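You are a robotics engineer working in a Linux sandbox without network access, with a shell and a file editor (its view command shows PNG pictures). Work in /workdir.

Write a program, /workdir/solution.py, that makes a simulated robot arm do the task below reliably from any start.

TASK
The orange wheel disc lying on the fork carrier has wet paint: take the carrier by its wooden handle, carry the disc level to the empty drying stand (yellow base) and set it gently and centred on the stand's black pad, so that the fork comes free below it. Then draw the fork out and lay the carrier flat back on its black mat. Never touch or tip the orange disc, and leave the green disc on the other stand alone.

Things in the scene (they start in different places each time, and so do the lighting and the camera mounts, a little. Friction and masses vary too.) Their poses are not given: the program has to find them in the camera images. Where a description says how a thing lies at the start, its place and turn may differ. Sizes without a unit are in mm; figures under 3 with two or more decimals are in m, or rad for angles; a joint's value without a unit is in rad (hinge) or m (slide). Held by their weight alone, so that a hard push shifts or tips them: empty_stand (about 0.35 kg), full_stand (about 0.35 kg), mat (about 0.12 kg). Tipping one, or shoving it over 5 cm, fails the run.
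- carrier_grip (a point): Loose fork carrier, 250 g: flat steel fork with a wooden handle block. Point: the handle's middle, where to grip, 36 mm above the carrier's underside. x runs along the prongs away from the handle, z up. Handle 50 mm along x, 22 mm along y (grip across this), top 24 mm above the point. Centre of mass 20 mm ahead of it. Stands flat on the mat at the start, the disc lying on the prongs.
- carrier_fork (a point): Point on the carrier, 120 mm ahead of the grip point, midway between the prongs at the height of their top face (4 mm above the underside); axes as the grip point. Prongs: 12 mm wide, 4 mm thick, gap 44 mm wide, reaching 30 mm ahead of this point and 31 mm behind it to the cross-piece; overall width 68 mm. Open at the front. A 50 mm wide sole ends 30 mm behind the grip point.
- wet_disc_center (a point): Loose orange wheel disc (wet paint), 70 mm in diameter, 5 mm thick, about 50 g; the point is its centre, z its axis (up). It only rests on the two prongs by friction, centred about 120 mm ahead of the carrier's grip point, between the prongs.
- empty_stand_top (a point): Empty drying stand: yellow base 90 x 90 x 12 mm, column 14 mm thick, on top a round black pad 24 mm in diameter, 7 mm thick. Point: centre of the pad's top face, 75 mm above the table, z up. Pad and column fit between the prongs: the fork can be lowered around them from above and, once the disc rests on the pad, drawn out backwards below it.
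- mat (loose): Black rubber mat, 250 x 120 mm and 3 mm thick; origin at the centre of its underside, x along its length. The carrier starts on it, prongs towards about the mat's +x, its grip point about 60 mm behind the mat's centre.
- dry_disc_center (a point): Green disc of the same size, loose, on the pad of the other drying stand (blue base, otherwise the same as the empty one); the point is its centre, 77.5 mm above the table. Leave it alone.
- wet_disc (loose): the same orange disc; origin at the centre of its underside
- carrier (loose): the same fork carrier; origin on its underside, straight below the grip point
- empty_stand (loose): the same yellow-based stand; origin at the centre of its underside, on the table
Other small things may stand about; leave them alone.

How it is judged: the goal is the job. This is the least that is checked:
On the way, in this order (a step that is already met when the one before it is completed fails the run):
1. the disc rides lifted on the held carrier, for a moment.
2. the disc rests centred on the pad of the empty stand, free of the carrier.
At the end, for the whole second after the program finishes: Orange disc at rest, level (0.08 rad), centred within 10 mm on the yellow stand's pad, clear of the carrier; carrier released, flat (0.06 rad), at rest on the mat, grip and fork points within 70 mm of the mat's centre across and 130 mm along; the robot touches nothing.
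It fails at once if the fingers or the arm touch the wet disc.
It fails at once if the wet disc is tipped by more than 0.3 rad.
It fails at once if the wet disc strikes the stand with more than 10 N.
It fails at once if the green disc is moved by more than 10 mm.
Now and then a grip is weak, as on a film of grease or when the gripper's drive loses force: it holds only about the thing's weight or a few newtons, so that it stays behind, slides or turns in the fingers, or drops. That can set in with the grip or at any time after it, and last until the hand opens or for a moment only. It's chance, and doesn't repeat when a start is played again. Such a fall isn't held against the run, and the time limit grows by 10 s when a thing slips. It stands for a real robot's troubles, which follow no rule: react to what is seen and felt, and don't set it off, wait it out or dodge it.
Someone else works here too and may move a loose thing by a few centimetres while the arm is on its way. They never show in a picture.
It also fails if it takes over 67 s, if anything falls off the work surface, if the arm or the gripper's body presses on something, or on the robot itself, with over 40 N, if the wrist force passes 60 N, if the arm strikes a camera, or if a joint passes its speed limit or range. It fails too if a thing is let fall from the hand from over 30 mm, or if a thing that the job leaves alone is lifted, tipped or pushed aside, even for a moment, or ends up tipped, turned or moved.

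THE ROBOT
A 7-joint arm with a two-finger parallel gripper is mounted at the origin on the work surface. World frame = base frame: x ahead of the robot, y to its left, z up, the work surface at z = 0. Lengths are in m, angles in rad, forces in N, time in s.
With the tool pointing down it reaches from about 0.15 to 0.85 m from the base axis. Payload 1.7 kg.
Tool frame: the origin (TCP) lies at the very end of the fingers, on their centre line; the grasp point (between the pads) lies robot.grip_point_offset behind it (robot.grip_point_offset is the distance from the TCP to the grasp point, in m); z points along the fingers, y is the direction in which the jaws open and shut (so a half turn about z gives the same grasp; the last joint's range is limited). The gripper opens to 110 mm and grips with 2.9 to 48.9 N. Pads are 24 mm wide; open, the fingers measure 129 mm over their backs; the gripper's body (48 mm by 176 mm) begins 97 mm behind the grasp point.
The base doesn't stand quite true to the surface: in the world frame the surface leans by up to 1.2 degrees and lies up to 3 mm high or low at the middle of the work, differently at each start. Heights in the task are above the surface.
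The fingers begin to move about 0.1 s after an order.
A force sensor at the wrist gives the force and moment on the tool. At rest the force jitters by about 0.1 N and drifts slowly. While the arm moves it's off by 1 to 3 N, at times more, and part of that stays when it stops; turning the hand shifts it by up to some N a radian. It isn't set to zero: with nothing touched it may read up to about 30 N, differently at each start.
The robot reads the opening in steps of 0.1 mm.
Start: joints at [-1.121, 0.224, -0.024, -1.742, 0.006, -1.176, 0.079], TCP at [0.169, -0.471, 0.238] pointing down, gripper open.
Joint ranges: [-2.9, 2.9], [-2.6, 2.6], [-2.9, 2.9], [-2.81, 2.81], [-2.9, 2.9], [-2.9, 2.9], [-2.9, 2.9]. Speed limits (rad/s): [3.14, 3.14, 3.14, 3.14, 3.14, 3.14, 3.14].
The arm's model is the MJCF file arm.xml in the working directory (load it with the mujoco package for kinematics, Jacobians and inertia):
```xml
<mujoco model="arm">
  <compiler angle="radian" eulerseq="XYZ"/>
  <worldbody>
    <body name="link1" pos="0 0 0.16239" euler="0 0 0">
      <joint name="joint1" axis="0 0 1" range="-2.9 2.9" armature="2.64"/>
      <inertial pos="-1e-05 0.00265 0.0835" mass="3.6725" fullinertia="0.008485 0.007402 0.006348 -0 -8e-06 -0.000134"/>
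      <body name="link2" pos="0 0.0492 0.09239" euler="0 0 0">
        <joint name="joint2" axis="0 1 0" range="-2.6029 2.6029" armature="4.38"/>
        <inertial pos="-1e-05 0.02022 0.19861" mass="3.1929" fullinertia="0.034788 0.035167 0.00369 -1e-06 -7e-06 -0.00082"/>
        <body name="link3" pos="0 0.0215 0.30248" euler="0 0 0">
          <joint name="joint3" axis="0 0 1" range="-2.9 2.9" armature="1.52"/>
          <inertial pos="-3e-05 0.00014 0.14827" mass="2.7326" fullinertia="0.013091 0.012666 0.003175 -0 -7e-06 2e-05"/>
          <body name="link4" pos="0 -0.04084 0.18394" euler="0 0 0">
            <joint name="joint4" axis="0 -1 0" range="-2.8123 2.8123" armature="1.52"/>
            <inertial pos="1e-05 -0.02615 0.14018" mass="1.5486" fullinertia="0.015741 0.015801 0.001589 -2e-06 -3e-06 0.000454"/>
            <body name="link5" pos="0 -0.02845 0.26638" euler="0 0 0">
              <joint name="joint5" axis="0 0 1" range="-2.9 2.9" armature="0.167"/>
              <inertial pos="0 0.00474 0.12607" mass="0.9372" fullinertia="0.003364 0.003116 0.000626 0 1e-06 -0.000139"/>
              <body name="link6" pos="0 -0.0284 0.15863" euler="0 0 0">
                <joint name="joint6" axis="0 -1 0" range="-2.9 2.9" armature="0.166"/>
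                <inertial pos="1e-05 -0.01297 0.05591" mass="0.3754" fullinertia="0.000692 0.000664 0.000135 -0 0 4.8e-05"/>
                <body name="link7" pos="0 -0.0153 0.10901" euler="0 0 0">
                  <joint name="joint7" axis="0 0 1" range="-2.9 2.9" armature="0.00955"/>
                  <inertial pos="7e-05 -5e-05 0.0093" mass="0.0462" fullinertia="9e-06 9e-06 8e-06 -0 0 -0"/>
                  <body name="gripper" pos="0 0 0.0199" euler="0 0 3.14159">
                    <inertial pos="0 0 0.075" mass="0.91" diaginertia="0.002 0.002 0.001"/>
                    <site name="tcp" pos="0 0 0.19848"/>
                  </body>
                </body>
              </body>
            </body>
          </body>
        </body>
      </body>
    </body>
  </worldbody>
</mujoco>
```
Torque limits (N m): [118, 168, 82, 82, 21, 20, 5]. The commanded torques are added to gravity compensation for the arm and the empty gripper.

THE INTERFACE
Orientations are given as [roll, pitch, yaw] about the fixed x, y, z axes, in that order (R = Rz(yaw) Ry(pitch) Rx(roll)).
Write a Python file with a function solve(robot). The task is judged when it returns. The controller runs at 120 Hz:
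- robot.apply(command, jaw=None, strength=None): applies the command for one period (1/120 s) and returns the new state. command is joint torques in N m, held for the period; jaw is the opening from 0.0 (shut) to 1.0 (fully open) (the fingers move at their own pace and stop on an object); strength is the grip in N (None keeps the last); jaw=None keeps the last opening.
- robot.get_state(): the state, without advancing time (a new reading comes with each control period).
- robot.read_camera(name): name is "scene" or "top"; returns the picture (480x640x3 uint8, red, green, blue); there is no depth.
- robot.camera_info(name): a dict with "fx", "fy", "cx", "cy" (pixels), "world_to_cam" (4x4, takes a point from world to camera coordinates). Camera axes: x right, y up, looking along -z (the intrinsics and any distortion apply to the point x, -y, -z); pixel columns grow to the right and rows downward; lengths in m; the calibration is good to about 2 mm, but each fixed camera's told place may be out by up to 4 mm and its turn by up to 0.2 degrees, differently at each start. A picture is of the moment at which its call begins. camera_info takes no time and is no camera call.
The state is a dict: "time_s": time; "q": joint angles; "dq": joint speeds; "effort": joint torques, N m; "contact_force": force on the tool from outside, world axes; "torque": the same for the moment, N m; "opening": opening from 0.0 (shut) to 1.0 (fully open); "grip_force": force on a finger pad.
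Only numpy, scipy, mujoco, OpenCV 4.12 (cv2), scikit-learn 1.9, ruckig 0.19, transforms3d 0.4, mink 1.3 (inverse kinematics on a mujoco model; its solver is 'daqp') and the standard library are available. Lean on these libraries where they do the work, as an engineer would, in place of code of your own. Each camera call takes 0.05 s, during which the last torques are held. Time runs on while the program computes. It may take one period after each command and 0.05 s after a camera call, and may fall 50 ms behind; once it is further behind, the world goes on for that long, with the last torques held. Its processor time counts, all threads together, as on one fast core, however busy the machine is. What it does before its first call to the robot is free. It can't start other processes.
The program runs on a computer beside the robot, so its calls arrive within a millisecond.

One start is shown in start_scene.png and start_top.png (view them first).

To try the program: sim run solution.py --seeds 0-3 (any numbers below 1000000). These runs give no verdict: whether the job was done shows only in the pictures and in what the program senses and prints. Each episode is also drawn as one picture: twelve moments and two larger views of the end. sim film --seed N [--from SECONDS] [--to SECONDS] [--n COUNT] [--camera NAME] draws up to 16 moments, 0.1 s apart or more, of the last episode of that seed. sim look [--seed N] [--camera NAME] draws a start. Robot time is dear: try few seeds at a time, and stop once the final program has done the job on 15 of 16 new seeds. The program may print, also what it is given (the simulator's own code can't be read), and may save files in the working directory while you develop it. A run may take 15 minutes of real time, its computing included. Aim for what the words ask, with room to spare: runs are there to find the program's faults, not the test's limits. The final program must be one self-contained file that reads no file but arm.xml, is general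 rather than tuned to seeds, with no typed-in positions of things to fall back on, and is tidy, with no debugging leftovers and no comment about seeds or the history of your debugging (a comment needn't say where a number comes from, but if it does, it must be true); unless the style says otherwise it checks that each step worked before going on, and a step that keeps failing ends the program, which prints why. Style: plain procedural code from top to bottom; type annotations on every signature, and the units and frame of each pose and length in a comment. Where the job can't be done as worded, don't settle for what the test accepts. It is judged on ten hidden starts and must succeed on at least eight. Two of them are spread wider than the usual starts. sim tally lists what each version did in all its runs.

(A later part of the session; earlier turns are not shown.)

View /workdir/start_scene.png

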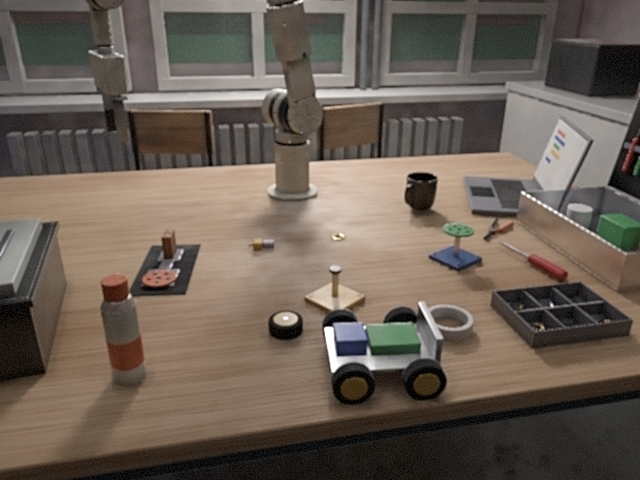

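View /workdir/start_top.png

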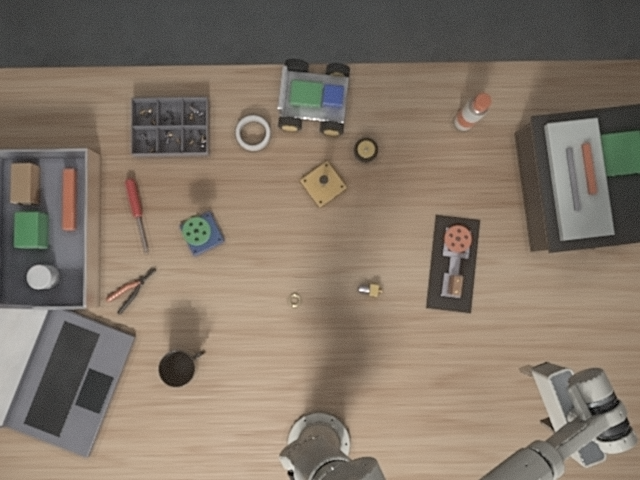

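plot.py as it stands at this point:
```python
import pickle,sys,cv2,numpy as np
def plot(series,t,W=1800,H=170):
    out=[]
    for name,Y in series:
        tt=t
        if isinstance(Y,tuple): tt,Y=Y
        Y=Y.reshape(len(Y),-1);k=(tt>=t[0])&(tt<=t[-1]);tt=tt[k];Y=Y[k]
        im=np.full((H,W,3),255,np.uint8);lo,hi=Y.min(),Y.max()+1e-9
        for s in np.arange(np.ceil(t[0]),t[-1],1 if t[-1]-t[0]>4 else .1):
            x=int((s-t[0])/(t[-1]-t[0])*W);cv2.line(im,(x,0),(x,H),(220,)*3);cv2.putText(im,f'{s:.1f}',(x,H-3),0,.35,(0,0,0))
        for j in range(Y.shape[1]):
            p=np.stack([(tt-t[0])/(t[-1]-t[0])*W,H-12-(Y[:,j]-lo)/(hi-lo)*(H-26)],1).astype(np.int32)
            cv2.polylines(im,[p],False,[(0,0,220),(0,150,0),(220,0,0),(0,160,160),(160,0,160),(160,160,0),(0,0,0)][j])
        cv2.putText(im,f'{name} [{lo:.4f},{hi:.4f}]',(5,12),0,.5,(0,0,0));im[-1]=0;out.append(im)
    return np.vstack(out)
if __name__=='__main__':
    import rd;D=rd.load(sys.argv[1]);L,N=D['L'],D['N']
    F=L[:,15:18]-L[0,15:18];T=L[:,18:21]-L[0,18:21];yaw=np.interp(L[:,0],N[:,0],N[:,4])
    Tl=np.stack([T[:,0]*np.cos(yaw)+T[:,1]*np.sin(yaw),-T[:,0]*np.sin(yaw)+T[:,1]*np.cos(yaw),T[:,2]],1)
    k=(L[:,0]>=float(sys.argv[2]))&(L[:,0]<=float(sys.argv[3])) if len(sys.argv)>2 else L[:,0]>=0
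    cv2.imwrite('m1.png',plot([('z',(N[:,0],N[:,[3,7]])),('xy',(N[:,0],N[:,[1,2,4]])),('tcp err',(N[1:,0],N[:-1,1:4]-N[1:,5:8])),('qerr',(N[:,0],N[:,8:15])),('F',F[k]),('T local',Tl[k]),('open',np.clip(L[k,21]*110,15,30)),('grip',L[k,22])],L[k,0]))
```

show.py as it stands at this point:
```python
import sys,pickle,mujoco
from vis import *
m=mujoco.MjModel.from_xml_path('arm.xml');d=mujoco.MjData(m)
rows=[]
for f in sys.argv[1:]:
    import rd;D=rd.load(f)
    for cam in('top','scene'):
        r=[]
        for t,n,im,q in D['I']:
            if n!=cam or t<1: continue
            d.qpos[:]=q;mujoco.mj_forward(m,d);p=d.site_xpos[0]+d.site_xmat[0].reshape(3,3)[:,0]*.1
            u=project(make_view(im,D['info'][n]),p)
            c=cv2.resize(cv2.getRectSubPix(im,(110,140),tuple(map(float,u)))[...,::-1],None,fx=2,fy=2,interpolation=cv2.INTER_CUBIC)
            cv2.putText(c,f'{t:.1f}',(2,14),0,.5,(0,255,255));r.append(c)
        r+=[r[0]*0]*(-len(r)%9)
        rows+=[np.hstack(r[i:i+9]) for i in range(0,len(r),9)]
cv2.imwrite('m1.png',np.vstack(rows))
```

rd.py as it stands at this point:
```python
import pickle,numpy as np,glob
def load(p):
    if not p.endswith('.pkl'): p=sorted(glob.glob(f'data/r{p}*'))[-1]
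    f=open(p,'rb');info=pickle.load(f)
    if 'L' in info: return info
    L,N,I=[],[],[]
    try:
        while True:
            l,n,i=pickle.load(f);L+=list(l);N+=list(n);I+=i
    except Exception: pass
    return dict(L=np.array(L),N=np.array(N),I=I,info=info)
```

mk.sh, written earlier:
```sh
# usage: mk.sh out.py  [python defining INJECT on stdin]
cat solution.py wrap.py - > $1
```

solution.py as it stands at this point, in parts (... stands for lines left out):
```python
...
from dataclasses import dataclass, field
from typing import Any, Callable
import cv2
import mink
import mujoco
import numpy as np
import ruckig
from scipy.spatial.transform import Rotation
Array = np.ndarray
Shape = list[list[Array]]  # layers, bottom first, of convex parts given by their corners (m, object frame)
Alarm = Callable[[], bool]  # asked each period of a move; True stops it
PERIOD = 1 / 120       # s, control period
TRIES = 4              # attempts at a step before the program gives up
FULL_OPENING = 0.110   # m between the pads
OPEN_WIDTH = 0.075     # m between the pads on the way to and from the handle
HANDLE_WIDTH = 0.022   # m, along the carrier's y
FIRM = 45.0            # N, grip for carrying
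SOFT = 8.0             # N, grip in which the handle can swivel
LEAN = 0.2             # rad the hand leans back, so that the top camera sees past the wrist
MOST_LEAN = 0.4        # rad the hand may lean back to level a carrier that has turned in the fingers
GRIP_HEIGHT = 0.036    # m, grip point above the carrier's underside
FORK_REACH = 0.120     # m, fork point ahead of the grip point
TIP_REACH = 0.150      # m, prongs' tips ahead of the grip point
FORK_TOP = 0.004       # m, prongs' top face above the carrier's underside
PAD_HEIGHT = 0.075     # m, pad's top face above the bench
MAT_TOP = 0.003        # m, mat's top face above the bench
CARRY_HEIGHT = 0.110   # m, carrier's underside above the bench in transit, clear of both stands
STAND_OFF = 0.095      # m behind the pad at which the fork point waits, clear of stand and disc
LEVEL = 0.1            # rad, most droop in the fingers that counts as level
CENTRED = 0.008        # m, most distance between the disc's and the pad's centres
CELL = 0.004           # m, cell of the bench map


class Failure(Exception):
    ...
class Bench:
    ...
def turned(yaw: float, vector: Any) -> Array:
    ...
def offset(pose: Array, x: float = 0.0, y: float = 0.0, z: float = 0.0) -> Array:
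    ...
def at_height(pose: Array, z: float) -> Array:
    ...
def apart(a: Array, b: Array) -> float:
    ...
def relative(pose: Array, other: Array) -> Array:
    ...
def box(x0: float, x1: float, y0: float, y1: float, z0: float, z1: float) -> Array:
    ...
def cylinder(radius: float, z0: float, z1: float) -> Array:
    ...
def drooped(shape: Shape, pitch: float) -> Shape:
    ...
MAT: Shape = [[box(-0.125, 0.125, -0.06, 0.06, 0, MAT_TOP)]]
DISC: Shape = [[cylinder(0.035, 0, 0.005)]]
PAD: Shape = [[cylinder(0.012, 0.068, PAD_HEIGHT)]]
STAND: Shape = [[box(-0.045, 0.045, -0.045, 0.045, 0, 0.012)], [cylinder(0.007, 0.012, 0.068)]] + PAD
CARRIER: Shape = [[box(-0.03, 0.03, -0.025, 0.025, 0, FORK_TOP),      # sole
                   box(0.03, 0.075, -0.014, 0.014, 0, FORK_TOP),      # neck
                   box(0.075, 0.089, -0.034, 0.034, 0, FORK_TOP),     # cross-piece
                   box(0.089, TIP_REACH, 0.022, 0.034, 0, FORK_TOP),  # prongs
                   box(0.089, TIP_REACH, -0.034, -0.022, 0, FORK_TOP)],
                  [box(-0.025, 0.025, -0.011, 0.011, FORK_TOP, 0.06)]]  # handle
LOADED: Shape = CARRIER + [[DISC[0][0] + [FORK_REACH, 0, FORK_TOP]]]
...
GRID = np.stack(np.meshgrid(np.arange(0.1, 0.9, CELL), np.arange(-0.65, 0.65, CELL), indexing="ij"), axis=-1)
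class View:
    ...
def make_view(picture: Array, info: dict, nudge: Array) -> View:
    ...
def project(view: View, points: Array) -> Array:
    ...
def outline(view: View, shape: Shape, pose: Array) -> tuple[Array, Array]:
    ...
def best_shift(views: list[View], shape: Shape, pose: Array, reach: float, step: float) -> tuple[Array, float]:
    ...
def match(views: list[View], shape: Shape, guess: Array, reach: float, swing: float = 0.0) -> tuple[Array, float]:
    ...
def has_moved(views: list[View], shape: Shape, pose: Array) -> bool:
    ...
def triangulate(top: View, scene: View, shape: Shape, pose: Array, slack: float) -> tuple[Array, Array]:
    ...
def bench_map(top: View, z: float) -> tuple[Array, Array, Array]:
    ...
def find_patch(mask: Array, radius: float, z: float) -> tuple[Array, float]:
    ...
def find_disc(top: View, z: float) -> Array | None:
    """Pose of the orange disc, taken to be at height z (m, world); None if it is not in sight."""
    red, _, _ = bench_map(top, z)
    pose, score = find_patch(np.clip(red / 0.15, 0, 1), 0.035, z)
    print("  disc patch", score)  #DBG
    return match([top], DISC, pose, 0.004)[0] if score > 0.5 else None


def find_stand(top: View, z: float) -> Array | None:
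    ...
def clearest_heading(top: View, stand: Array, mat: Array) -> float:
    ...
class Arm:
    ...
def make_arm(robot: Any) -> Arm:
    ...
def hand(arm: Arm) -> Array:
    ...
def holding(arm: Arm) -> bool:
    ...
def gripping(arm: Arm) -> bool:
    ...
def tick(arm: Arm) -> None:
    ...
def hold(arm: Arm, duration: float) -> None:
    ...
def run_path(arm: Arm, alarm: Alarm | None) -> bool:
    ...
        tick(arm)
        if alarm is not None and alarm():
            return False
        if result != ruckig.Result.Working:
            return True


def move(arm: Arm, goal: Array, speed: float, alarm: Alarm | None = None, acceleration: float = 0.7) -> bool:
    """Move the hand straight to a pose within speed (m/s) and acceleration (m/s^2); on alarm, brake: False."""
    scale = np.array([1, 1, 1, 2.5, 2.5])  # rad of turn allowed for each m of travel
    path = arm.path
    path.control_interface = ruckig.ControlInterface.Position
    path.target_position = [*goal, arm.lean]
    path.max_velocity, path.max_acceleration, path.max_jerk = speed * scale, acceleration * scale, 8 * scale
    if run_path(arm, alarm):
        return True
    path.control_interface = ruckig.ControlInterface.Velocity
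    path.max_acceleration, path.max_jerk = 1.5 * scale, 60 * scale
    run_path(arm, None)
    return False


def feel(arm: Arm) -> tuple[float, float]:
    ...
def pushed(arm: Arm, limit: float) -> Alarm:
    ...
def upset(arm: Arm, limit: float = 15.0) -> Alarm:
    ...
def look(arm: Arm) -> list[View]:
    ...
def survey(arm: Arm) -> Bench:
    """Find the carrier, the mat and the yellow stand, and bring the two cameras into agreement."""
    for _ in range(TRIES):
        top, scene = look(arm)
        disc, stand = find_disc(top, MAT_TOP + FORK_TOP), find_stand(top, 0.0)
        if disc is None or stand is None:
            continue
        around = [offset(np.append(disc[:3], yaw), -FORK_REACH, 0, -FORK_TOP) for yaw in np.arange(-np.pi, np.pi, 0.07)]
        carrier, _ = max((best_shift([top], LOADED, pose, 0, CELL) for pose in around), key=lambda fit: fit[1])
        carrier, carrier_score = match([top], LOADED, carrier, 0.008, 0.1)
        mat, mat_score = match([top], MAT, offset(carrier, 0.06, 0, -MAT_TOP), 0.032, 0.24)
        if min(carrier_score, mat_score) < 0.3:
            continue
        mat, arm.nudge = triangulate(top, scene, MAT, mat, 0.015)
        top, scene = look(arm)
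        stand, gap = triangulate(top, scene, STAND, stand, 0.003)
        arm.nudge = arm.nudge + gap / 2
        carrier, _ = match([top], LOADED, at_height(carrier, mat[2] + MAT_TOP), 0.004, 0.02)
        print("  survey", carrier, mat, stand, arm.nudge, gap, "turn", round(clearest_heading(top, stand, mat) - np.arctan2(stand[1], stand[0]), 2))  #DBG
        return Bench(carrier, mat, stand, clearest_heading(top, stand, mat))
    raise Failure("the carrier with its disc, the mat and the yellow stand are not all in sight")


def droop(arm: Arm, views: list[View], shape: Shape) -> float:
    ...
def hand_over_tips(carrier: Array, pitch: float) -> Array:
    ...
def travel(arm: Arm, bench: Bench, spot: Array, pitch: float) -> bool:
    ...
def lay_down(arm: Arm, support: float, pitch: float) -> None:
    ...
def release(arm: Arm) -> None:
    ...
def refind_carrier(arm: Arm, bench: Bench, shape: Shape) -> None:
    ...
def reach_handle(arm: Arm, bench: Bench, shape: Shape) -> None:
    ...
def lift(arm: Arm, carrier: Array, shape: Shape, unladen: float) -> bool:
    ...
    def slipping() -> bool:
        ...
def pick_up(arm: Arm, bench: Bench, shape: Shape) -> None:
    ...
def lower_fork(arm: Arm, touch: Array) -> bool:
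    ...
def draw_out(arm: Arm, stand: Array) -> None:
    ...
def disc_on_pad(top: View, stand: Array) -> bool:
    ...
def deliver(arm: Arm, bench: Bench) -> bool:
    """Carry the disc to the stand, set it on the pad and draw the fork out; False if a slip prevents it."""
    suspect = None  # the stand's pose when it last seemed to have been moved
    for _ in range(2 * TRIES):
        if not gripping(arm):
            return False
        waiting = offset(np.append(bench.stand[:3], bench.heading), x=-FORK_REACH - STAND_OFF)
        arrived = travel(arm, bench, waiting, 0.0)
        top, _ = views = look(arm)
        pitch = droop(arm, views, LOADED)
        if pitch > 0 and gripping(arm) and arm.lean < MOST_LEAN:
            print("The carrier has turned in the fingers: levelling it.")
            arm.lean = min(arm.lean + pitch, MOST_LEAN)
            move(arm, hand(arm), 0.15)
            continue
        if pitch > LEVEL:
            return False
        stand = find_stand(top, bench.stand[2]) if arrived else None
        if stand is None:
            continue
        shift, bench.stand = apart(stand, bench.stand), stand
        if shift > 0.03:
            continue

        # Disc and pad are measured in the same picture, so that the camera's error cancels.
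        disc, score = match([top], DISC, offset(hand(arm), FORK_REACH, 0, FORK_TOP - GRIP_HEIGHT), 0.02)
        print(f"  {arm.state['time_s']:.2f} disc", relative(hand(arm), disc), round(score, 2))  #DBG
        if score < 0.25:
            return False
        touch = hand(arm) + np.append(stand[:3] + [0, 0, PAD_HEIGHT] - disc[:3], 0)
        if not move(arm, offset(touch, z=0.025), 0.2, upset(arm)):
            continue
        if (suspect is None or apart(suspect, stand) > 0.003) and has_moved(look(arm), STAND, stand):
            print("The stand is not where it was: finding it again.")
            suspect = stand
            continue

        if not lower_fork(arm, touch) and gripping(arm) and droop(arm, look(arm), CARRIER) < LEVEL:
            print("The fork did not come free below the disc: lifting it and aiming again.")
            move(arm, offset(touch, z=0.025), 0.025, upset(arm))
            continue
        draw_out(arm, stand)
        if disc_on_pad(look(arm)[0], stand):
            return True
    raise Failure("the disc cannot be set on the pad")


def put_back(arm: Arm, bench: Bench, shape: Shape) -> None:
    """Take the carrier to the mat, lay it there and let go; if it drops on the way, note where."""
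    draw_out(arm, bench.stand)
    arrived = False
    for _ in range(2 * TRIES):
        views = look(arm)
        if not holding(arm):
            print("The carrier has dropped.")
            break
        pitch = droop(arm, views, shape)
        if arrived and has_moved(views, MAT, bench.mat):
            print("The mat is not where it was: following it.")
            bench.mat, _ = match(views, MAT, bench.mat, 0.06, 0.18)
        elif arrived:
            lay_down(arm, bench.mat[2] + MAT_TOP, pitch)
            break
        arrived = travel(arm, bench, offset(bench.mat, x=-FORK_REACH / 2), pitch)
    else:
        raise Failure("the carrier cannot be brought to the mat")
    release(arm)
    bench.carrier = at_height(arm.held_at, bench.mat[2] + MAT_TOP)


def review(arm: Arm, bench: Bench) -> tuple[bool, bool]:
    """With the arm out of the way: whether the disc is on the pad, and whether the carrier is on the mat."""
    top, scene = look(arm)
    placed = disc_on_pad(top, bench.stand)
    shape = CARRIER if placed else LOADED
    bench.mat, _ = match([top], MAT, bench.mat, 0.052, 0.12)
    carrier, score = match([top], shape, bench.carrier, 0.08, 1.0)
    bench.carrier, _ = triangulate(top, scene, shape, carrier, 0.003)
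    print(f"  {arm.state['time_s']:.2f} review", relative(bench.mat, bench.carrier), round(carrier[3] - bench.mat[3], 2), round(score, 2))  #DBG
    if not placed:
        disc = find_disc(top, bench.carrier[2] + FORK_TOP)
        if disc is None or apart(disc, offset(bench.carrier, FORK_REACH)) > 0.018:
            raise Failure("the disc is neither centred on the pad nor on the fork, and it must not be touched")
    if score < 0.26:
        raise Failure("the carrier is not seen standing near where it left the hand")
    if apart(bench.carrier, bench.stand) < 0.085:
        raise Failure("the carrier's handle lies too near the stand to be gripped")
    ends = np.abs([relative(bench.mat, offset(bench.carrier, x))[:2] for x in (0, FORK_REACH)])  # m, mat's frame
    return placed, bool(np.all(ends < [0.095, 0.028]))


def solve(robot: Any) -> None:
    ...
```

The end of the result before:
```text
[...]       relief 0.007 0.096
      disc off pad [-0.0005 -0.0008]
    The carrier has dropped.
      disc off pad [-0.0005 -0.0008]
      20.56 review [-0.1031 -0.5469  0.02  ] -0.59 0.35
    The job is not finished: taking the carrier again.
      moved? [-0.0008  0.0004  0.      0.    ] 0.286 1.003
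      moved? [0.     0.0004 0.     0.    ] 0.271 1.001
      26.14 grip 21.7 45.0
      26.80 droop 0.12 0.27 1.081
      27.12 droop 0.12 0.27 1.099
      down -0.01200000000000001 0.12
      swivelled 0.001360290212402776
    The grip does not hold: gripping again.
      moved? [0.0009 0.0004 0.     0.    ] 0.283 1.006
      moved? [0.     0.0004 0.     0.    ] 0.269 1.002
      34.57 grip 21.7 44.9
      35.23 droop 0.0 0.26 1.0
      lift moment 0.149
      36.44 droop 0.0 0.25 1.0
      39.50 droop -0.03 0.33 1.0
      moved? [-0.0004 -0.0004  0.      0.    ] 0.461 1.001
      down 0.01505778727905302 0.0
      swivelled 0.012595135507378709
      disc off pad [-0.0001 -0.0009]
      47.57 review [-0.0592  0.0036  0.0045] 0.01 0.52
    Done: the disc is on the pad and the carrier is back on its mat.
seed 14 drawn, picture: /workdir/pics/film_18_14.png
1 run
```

```bash
cd /workdir; sim film --seed 13 --from 8.4 --to 9.9 --n 12; python plot.py 24916 8.2 9.6; cp m1.png m2.png; python show.py 32373
```

View /workdir/pics/film_17_13.png

View /workdir/m2.png

View /workdir/m1.png

```text
picture: /workdir/pics/part_0_13.png
```

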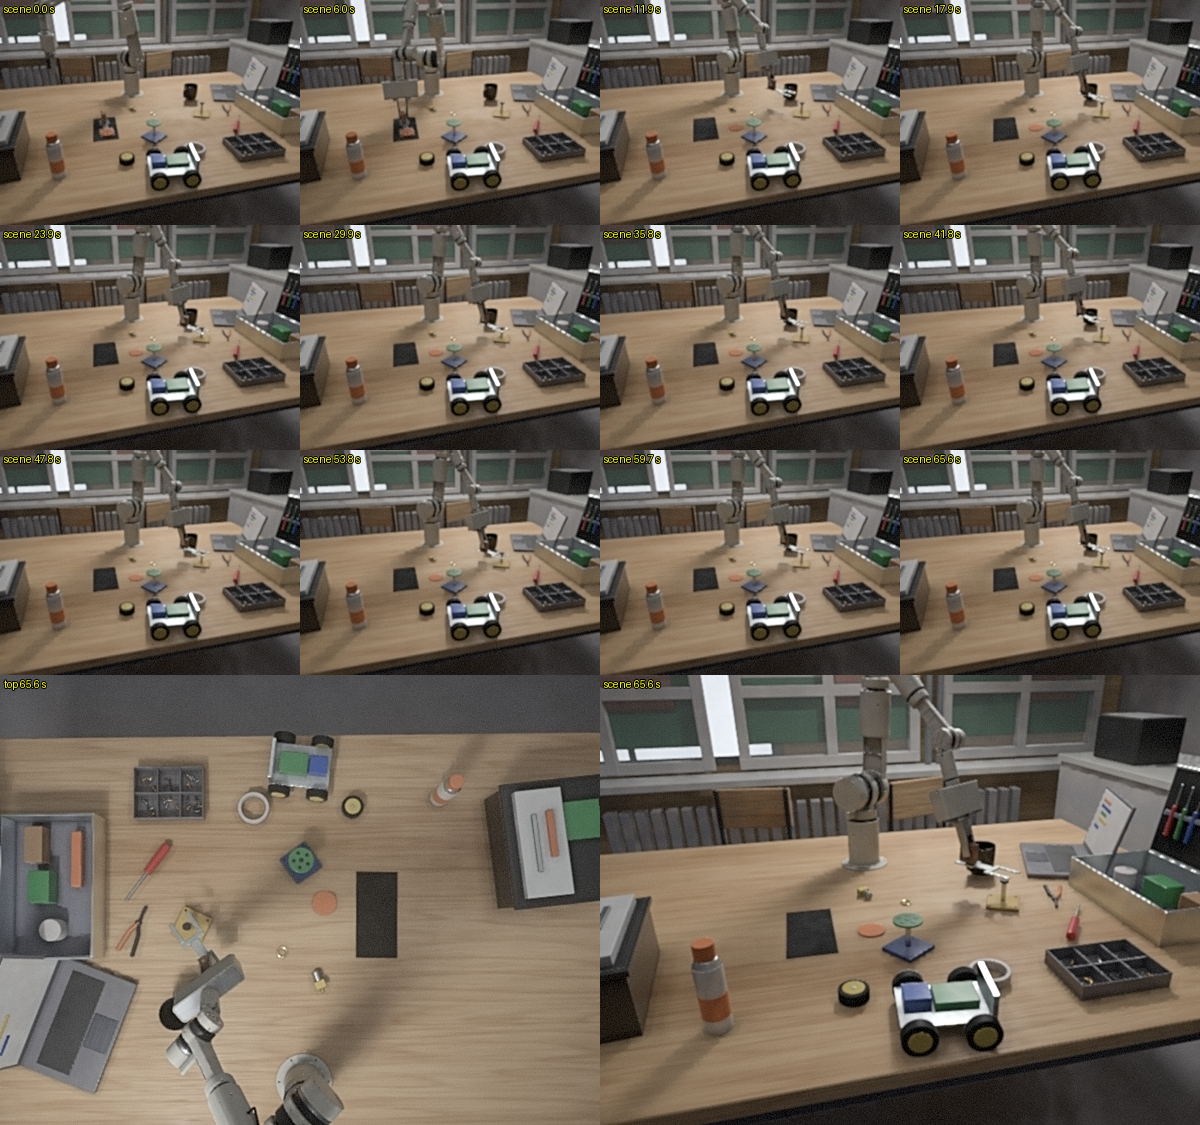

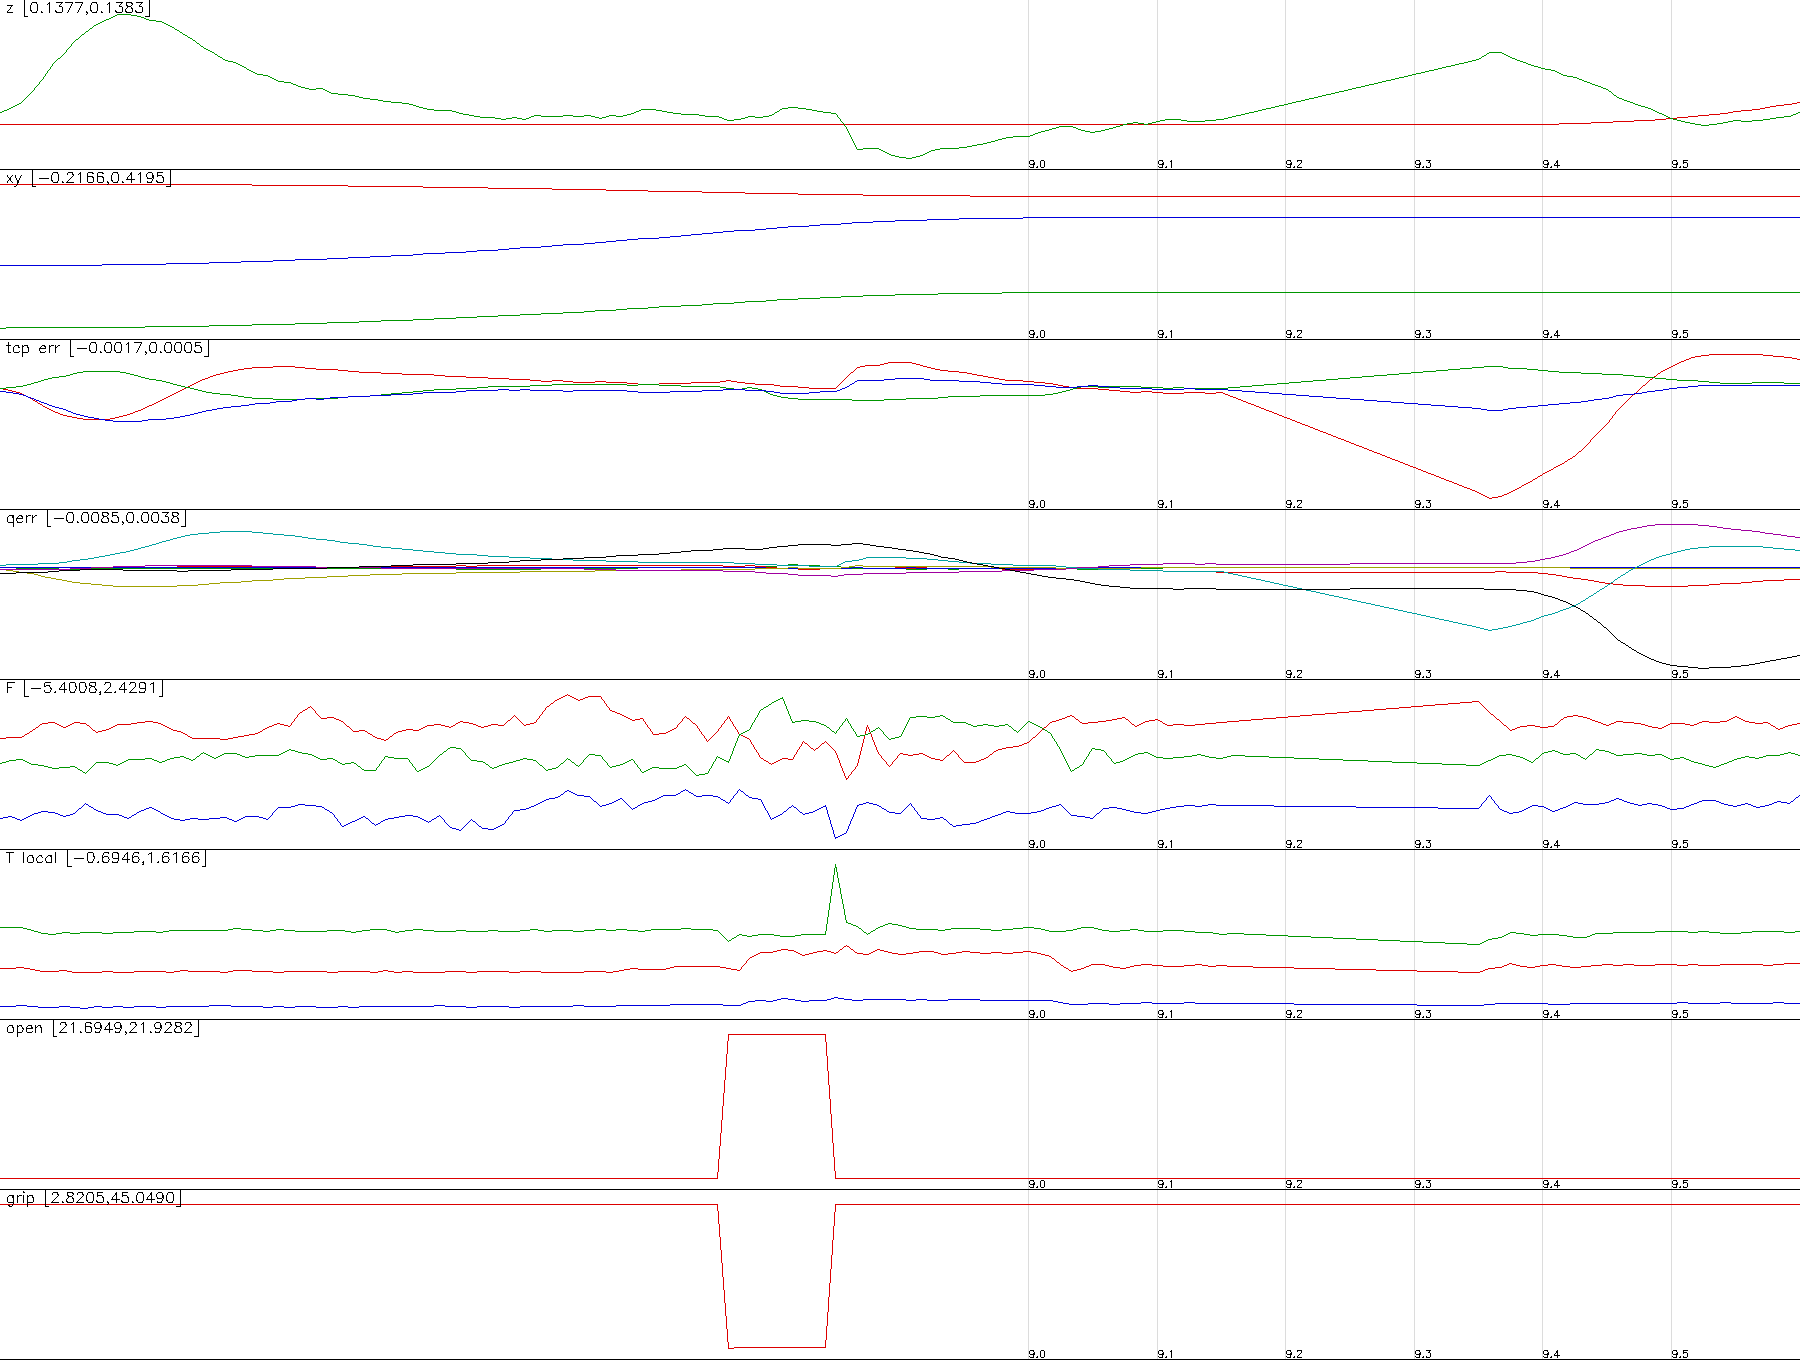

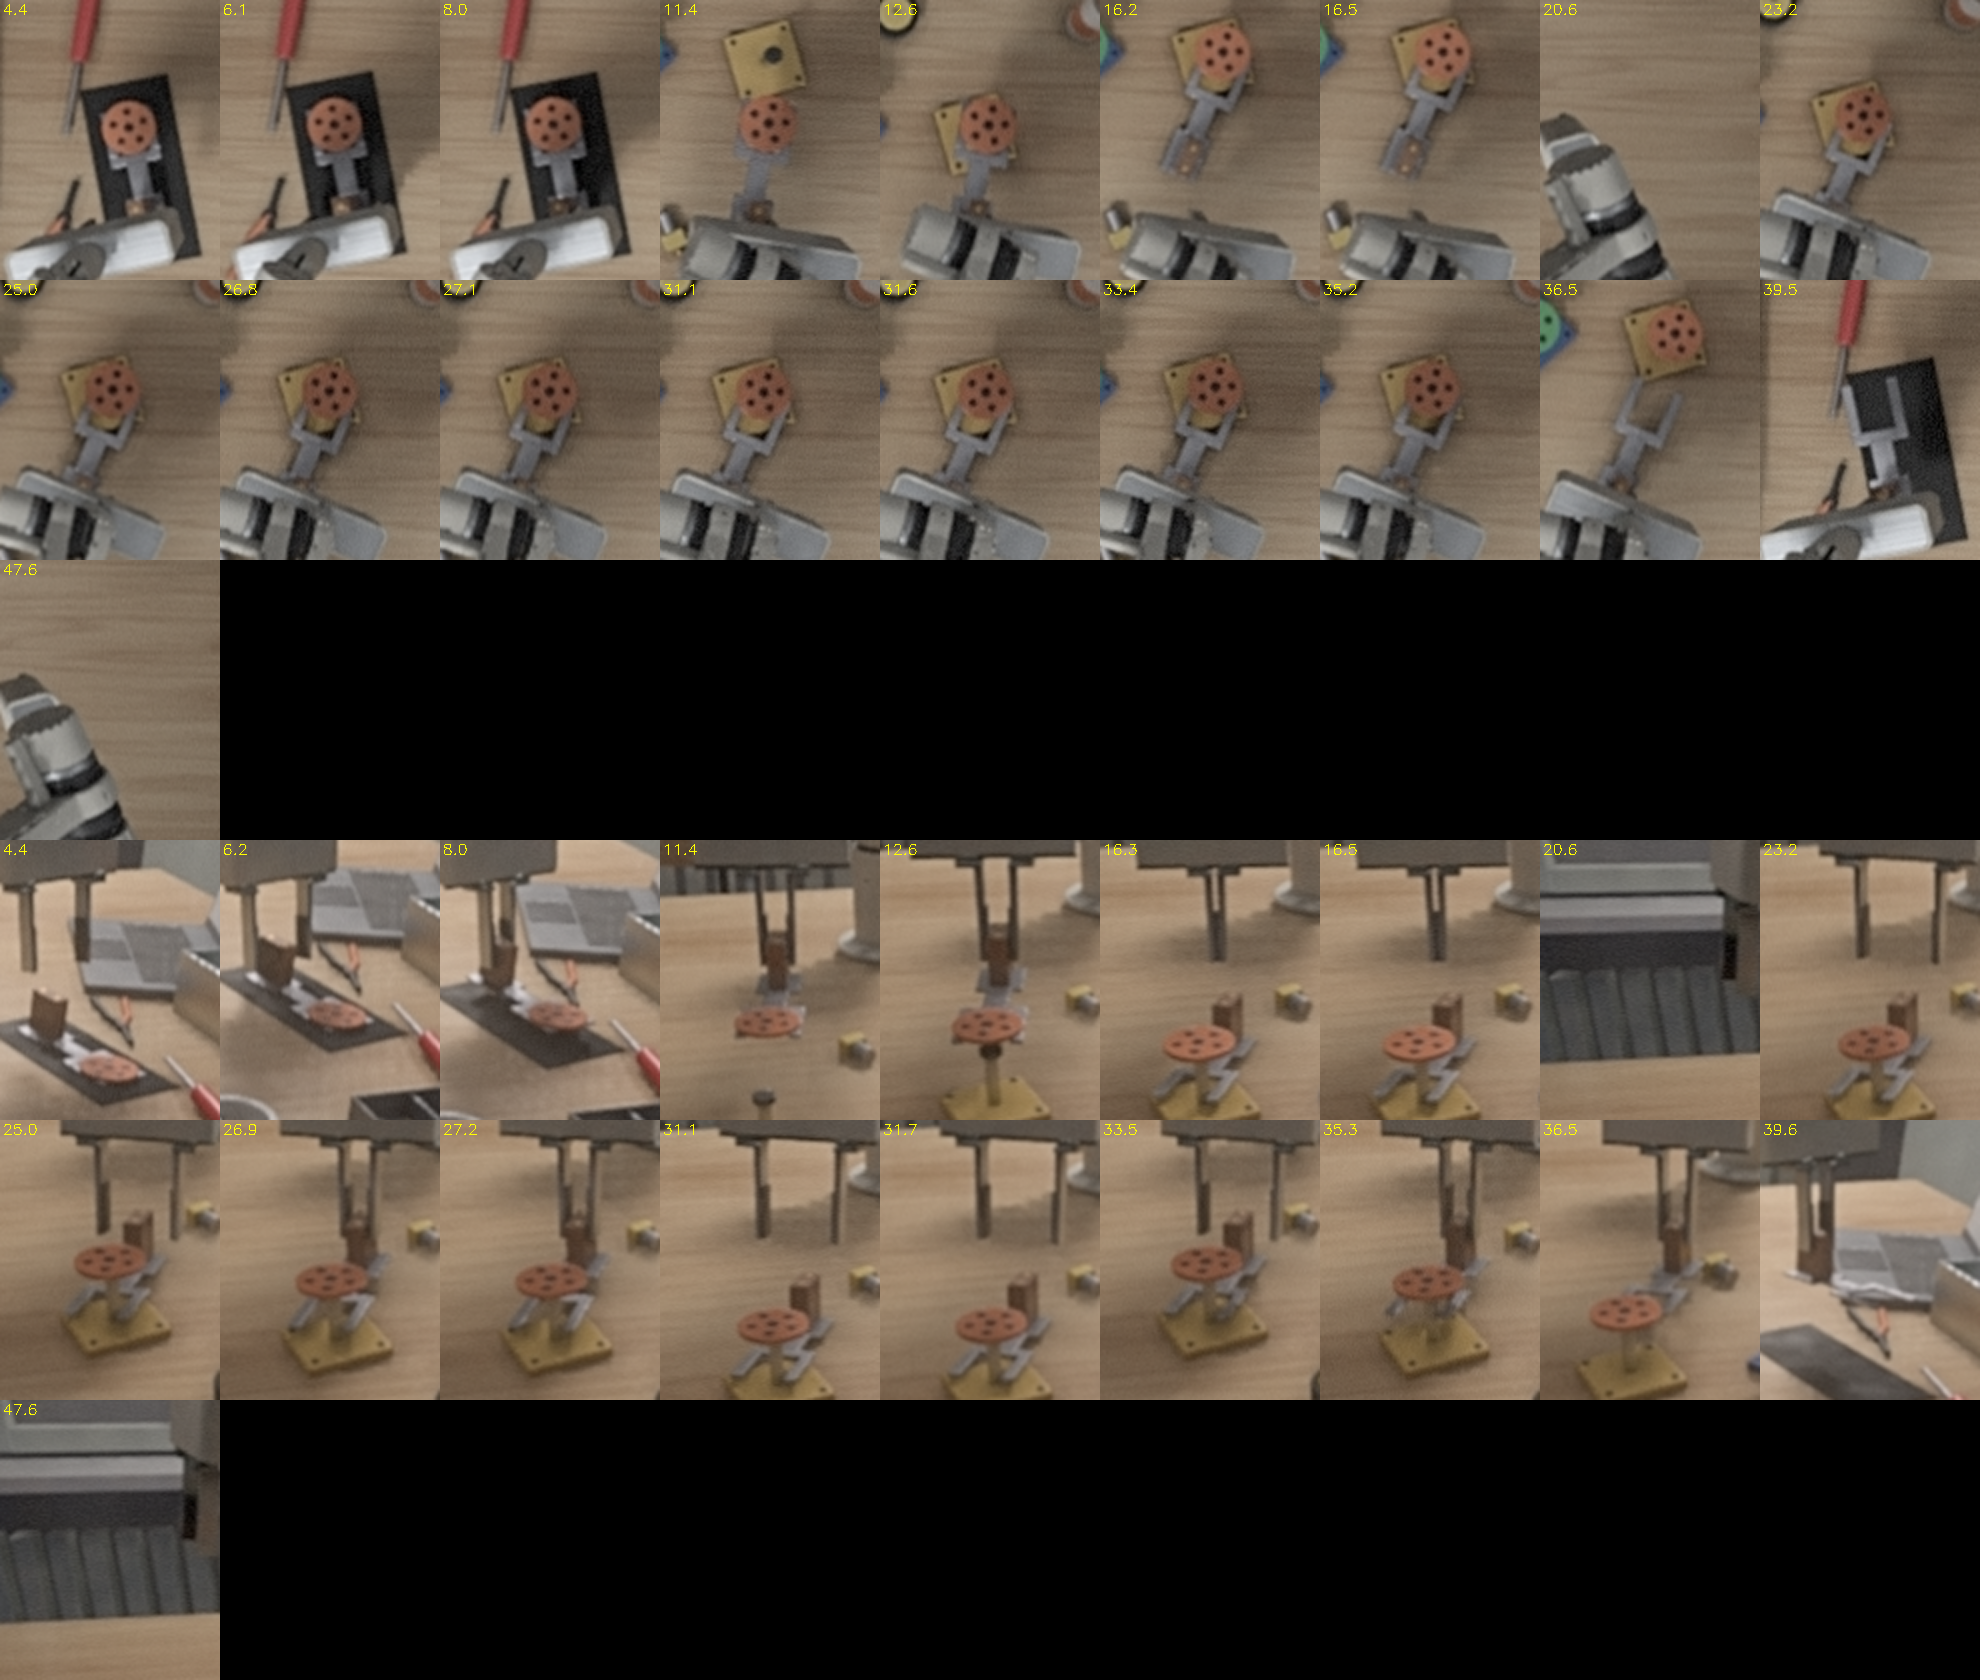

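View /workdir/pics/part_0_13.png

```bash
cd /workdir; python - <<'E'
import rd,cv2,numpy as np
D=rd.load('24916');r=[]
for t,n,im,q in D['I']:
    if 6.9<t<9.5:
        c=im[150:330,320:470] if n=='top' else im[150:330,180:330]
        c=cv2.resize(c[...,::-1],None,fx=3,fy=3,interpolation=cv2.INTER_CUBIC);cv2.putText(c,f'{t:.2f}',(2,14),0,.5,(0,255,255));r.append(c)
cv2.imwrite('m1.png',np.hstack(r))
E
```

View /workdir/m1.png

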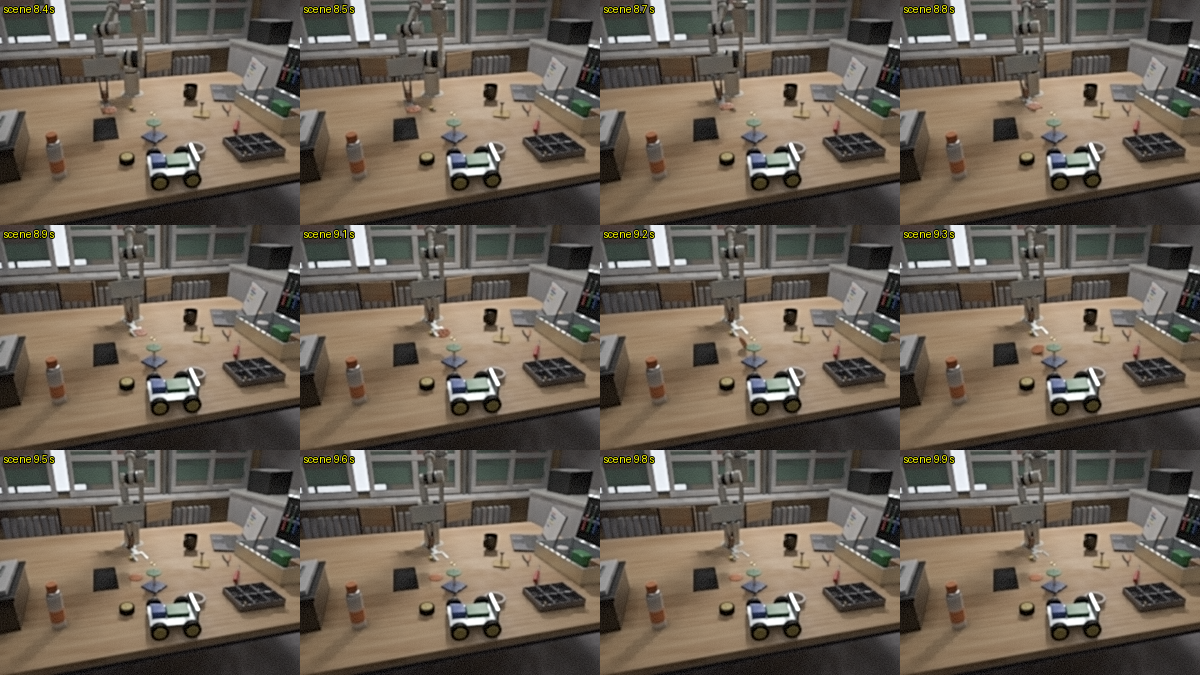

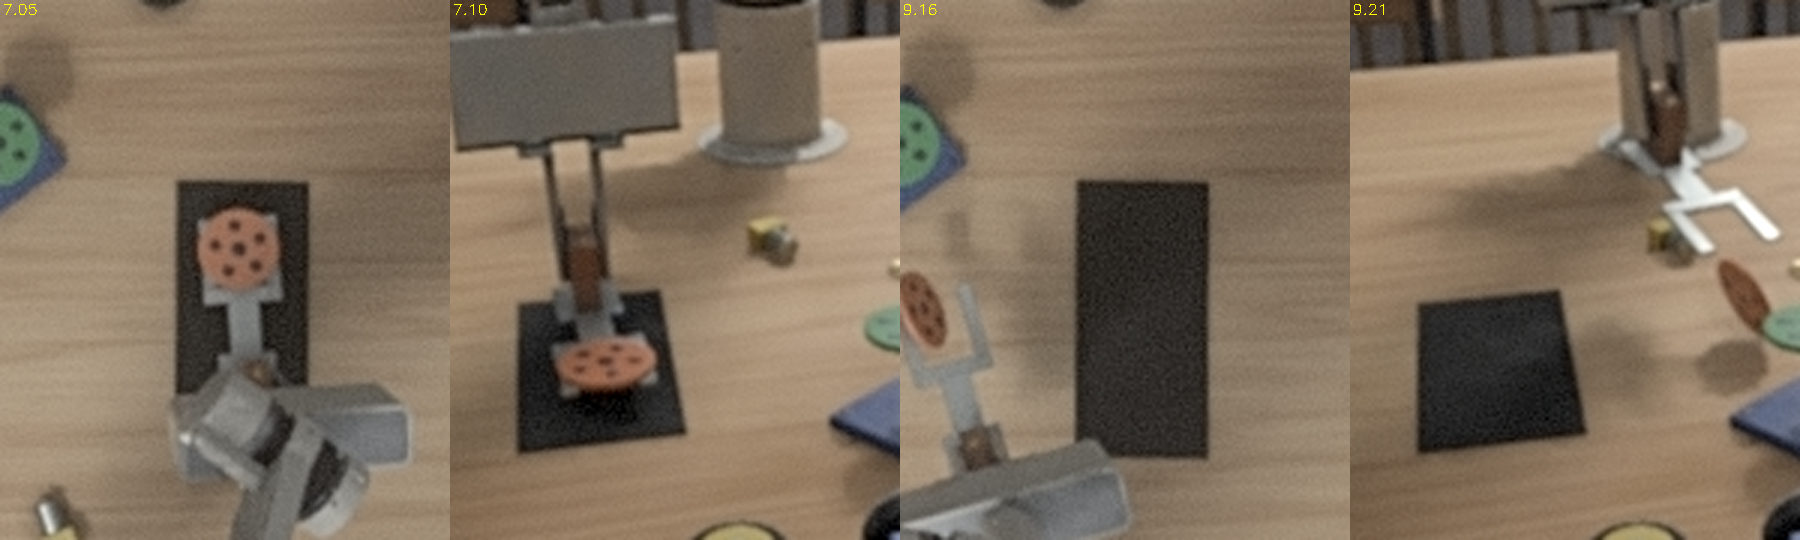

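```bash
cd /workdir; python - <<'E'
s=open('solution.py').read()
def rep(a,b):
    global s
    assert s.count(a)==1,a
    s=s.replace(a,b)
rep("CARRY_HEIGHT = 0.110 ","CARRY_HEIGHT = 0.120 ")
rep("acceleration: float = 0.7)","acceleration: float = 0.5)")
rep('''    path.max_acceleration, path.max_jerk = 1.5 * scale, 60 * scale
''','''    path.max_acceleration = [0.4, 0.4, 1.5, 1.0, 1.0]  # gently sideways, or the disc slides off the prongs
    path.max_jerk = [3, 3, 60, 8, 8]
''')
rep('''    return match([top], DISC, pose, 0.004)[0] if''','''    return match([top], DISC, pose, 0.008)[0] if''')
rep('''        if pitch > LEVEL:
            return False
        stand = find_stand''','''        fork = offset(hand(arm), FORK_REACH, 0, FORK_TOP - GRIP_HEIGHT)
        disc = find_disc(top, fork[2])
        if pitch > LEVEL or disc is None or apart(disc, fork) > 0.025:
            return False
        print(f"  {arm.state['time_s']:.2f} disc", relative(hand(arm), disc))  #DBG
        stand = find_stand''')
i=s.index("        disc, score = match([top], DISC, offset(hand");j=s.index("        touch = hand(arm) +")
s=s[:i]+s[j:]
rep('''    suspect = None  # the stand's pose when it last seemed to have been moved
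''','''    suspect = None  # the stand's pose when it last seemed to have been moved
    misses = 0
''')
rep('''    for _ in range(2 * TRIES):
        if not gripping(arm):
            return False
''','''    for _ in range(2 * TRIES):
        if not gripping(arm):
            return False
        if misses == TRIES - 1:
            break
''')
rep('''            move(arm, offset(touch, z=0.025), 0.025, upset(arm))
''','''            misses += 1
            move(arm, offset(touch, z=0.025), 0.025, upset(arm))
''')
rep('''    bench.carrier = at_height(arm.held_at, bench.mat[2] + MAT_TOP)
''','''    ground = np.average([bench.mat[2], bench.stand[2]],  # m, world: the bench's height where the carrier lies
                        weights=[apart(arm.held_at, bench.stand), apart(arm.held_at, bench.mat)])
    bench.carrier = at_height(arm.held_at, ground + MAT_TOP)
''')
rep('''    top, scene = look(arm)
    placed =''','''    top, _ = look(arm)
    placed =''')
rep('''    carrier, score = match([top], shape, bench.carrier, 0.08, 1.0)
    bench.carrier, _ = triangulate(top, scene, shape, carrier, 0.003)
''','''    bench.carrier, score = match([top], shape, bench.carrier, 0.09, 1.0)
''')
rep("round(carrier[3] - bench.mat[3], 2)","round(bench.carrier[3] - bench.mat[3], 2)")
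open('solution.py','w').write(s)
E
(cat inj_base.py; echo "INJECT=fault('deliver',0.7,0.075,'weak')") | sh mk.sh b.py
(cat inj_base.py; cat <<'E'
INJECT=fault('back',2.0,0.5,'drop')
_sv,_pb2=survey,put_back
def survey(a):
    b=_sv(a); b.carrier=b.carrier+[.02,-.022,0,.12]; return b
def put_back(a,b,c):
    if 'back' in _S: b.mat=b.mat+[-.015,.03,0,.06]
    return _pb2(a,b,c)
E
) | sh mk.sh c.py
for p in "b.py 13" "c.py 15"; do set -- $p; sim run $1 --seeds $2 | grep -v 'patch\|scene score'; done
```

```text
seed 13: ran (32.16 s, 1.32 s of it while the program computed)
  peaks (forces smoothed over 0.04 s; joint_speed as a share of its limit): {'wrist_N': 7.94, 'joint_speed': 0.58}; upsets: ['empty_stand was moved 32 mm at 11.3 s']
  printed:
    log data/r24916_26660.pkl
      survey [ 0.4173 -0.2168  0.0028  0.0584] [ 0.4762 -0.215  -0.0002 -0.0146] [ 0.4493  0.32    0.0029 -0.447 ] [0.0005 0.0012 0.0003] [0.0011 0.0028 0.0006] turn 0.0
      moved? [-0.0004  0.0009  0.      0.    ] 0.42 1.005
      moved? [-0.0004  0.0009  0.      0.    ] 0.415 1.005
      6.22 grip 21.7 44.9
      6.89 droop 0.0 0.41 1.0
      lift moment 0.213
      10.07 droop 0.15 0.38 1.254
    The carrier has turned in the fingers: levelling it.
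      12.01 droop 0.09 0.37 1.091
    The carrier has turned in the fingers: levelling it.
      12.78 droop 0.03 0.38 1.0
      12.78 disc [ 0.129  -0.0012 -0.032 ]
      13.68 droop 0.03 0.37 1.0
      13.68 disc [ 0.1292 -0.0016 -0.032 ]
      moved? [-0.0027 -0.0013  0.      0.    ] 0.312 1.0
      relief 0.007 0.076
      disc off pad [0.     0.0023]
      18.57 droop 0.03 0.38 1.0
      21.54 droop 0.03 0.39 1.0
      moved? [-0.0004  0.      0.      0.    ] 0.477 1.001
      down 0.004724453945719714 0.0
      swivelled 0.0026368021740454037
      disc off pad [-0.0005  0.0027]
      30.23 review [-0.0609 -0.0003  0.0033] 0.01 0.51
    Done: the disc is on the pad and the carrier is back on its mat.
seed 13 drawn, picture: /workdir/pics/film_19_13.png
1 run
seed 15: ran (47.09 s, 2.16 s of it while the program computed)
  peaks (forces smoothed over 0.04 s; joint_speed as a share of its limit): {'wrist_N': 7.2, 'joint_speed': 0.39}
  printed:
    log data/r31402_26702.pkl
      survey [0.4845 0.2363 0.003  0.1284] [0.54   0.2462 0.     0.1084] [ 0.5308 -0.2842 -0.0095 -0.1   ] [0.0007 0.0013 0.0005] [-0.0001 -0.0013  0.0002] turn 0.1
      moved? [-0.0174  0.0116  0.      0.    ] 0.232 1.675
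    The handle is not where it was: finding it again.
      moved? [0.0009 0.     0.     0.    ] 0.454 1.001
      moved? [0.0009 0.     0.     0.    ] 0.442 0.999
      7.89 grip 21.9 44.0
      8.56 droop 0.0 0.43 1.0
      lift moment 0.228
      12.08 droop 0.0 0.35 1.0
      12.08 disc [ 0.1219  0.0004 -0.032 ]
      moved? [-0.0009  0.0009  0.      0.    ] 0.341 1.007
      relief 0.007 0.072
      disc off pad [-0.0008  0.0003]
      17.18 droop 0.0 0.32 1.0
    The carrier has dropped.
      disc off pad [-0.0004 -0.0001]
      24.74 review [-0.1322 -0.1744  0.0006] -0.68 0.36
    The job is not finished: taking the carrier again.
      moved? [0.0018 0.0009 0.     0.    ] 0.34 1.005
      moved? [0.0027 0.0004 0.     0.    ] 0.323 1.001
      31.16 grip 21.8 44.7
      31.82 droop 0.03 0.36 1.0
      lift moment 0.166
      32.15 droop 0.03 0.36 1.0
      35.02 droop 0.0 0.38 1.0
      moved? [ 0.0156 -0.032   0.      0.    ] 0.146 2.675
    The mat is not where it was: following it.
      35.98 droop 0.0 0.39 1.0
      moved? [ 0.     -0.0004  0.      0.    ] 0.498 1.0
      down 0.0038077872790530515 0.0
      swivelled 0.0032054643585859646
      disc off pad [-0.0004 -0.0001]
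      45.27 review [-0.0568  0.0053  0.002 ] -0.01 0.53
    Done: the disc is on the pad and the carrier is back on its mat.
seed 15 drawn, picture: /workdir/pics/film_20_15.png
1 run
```

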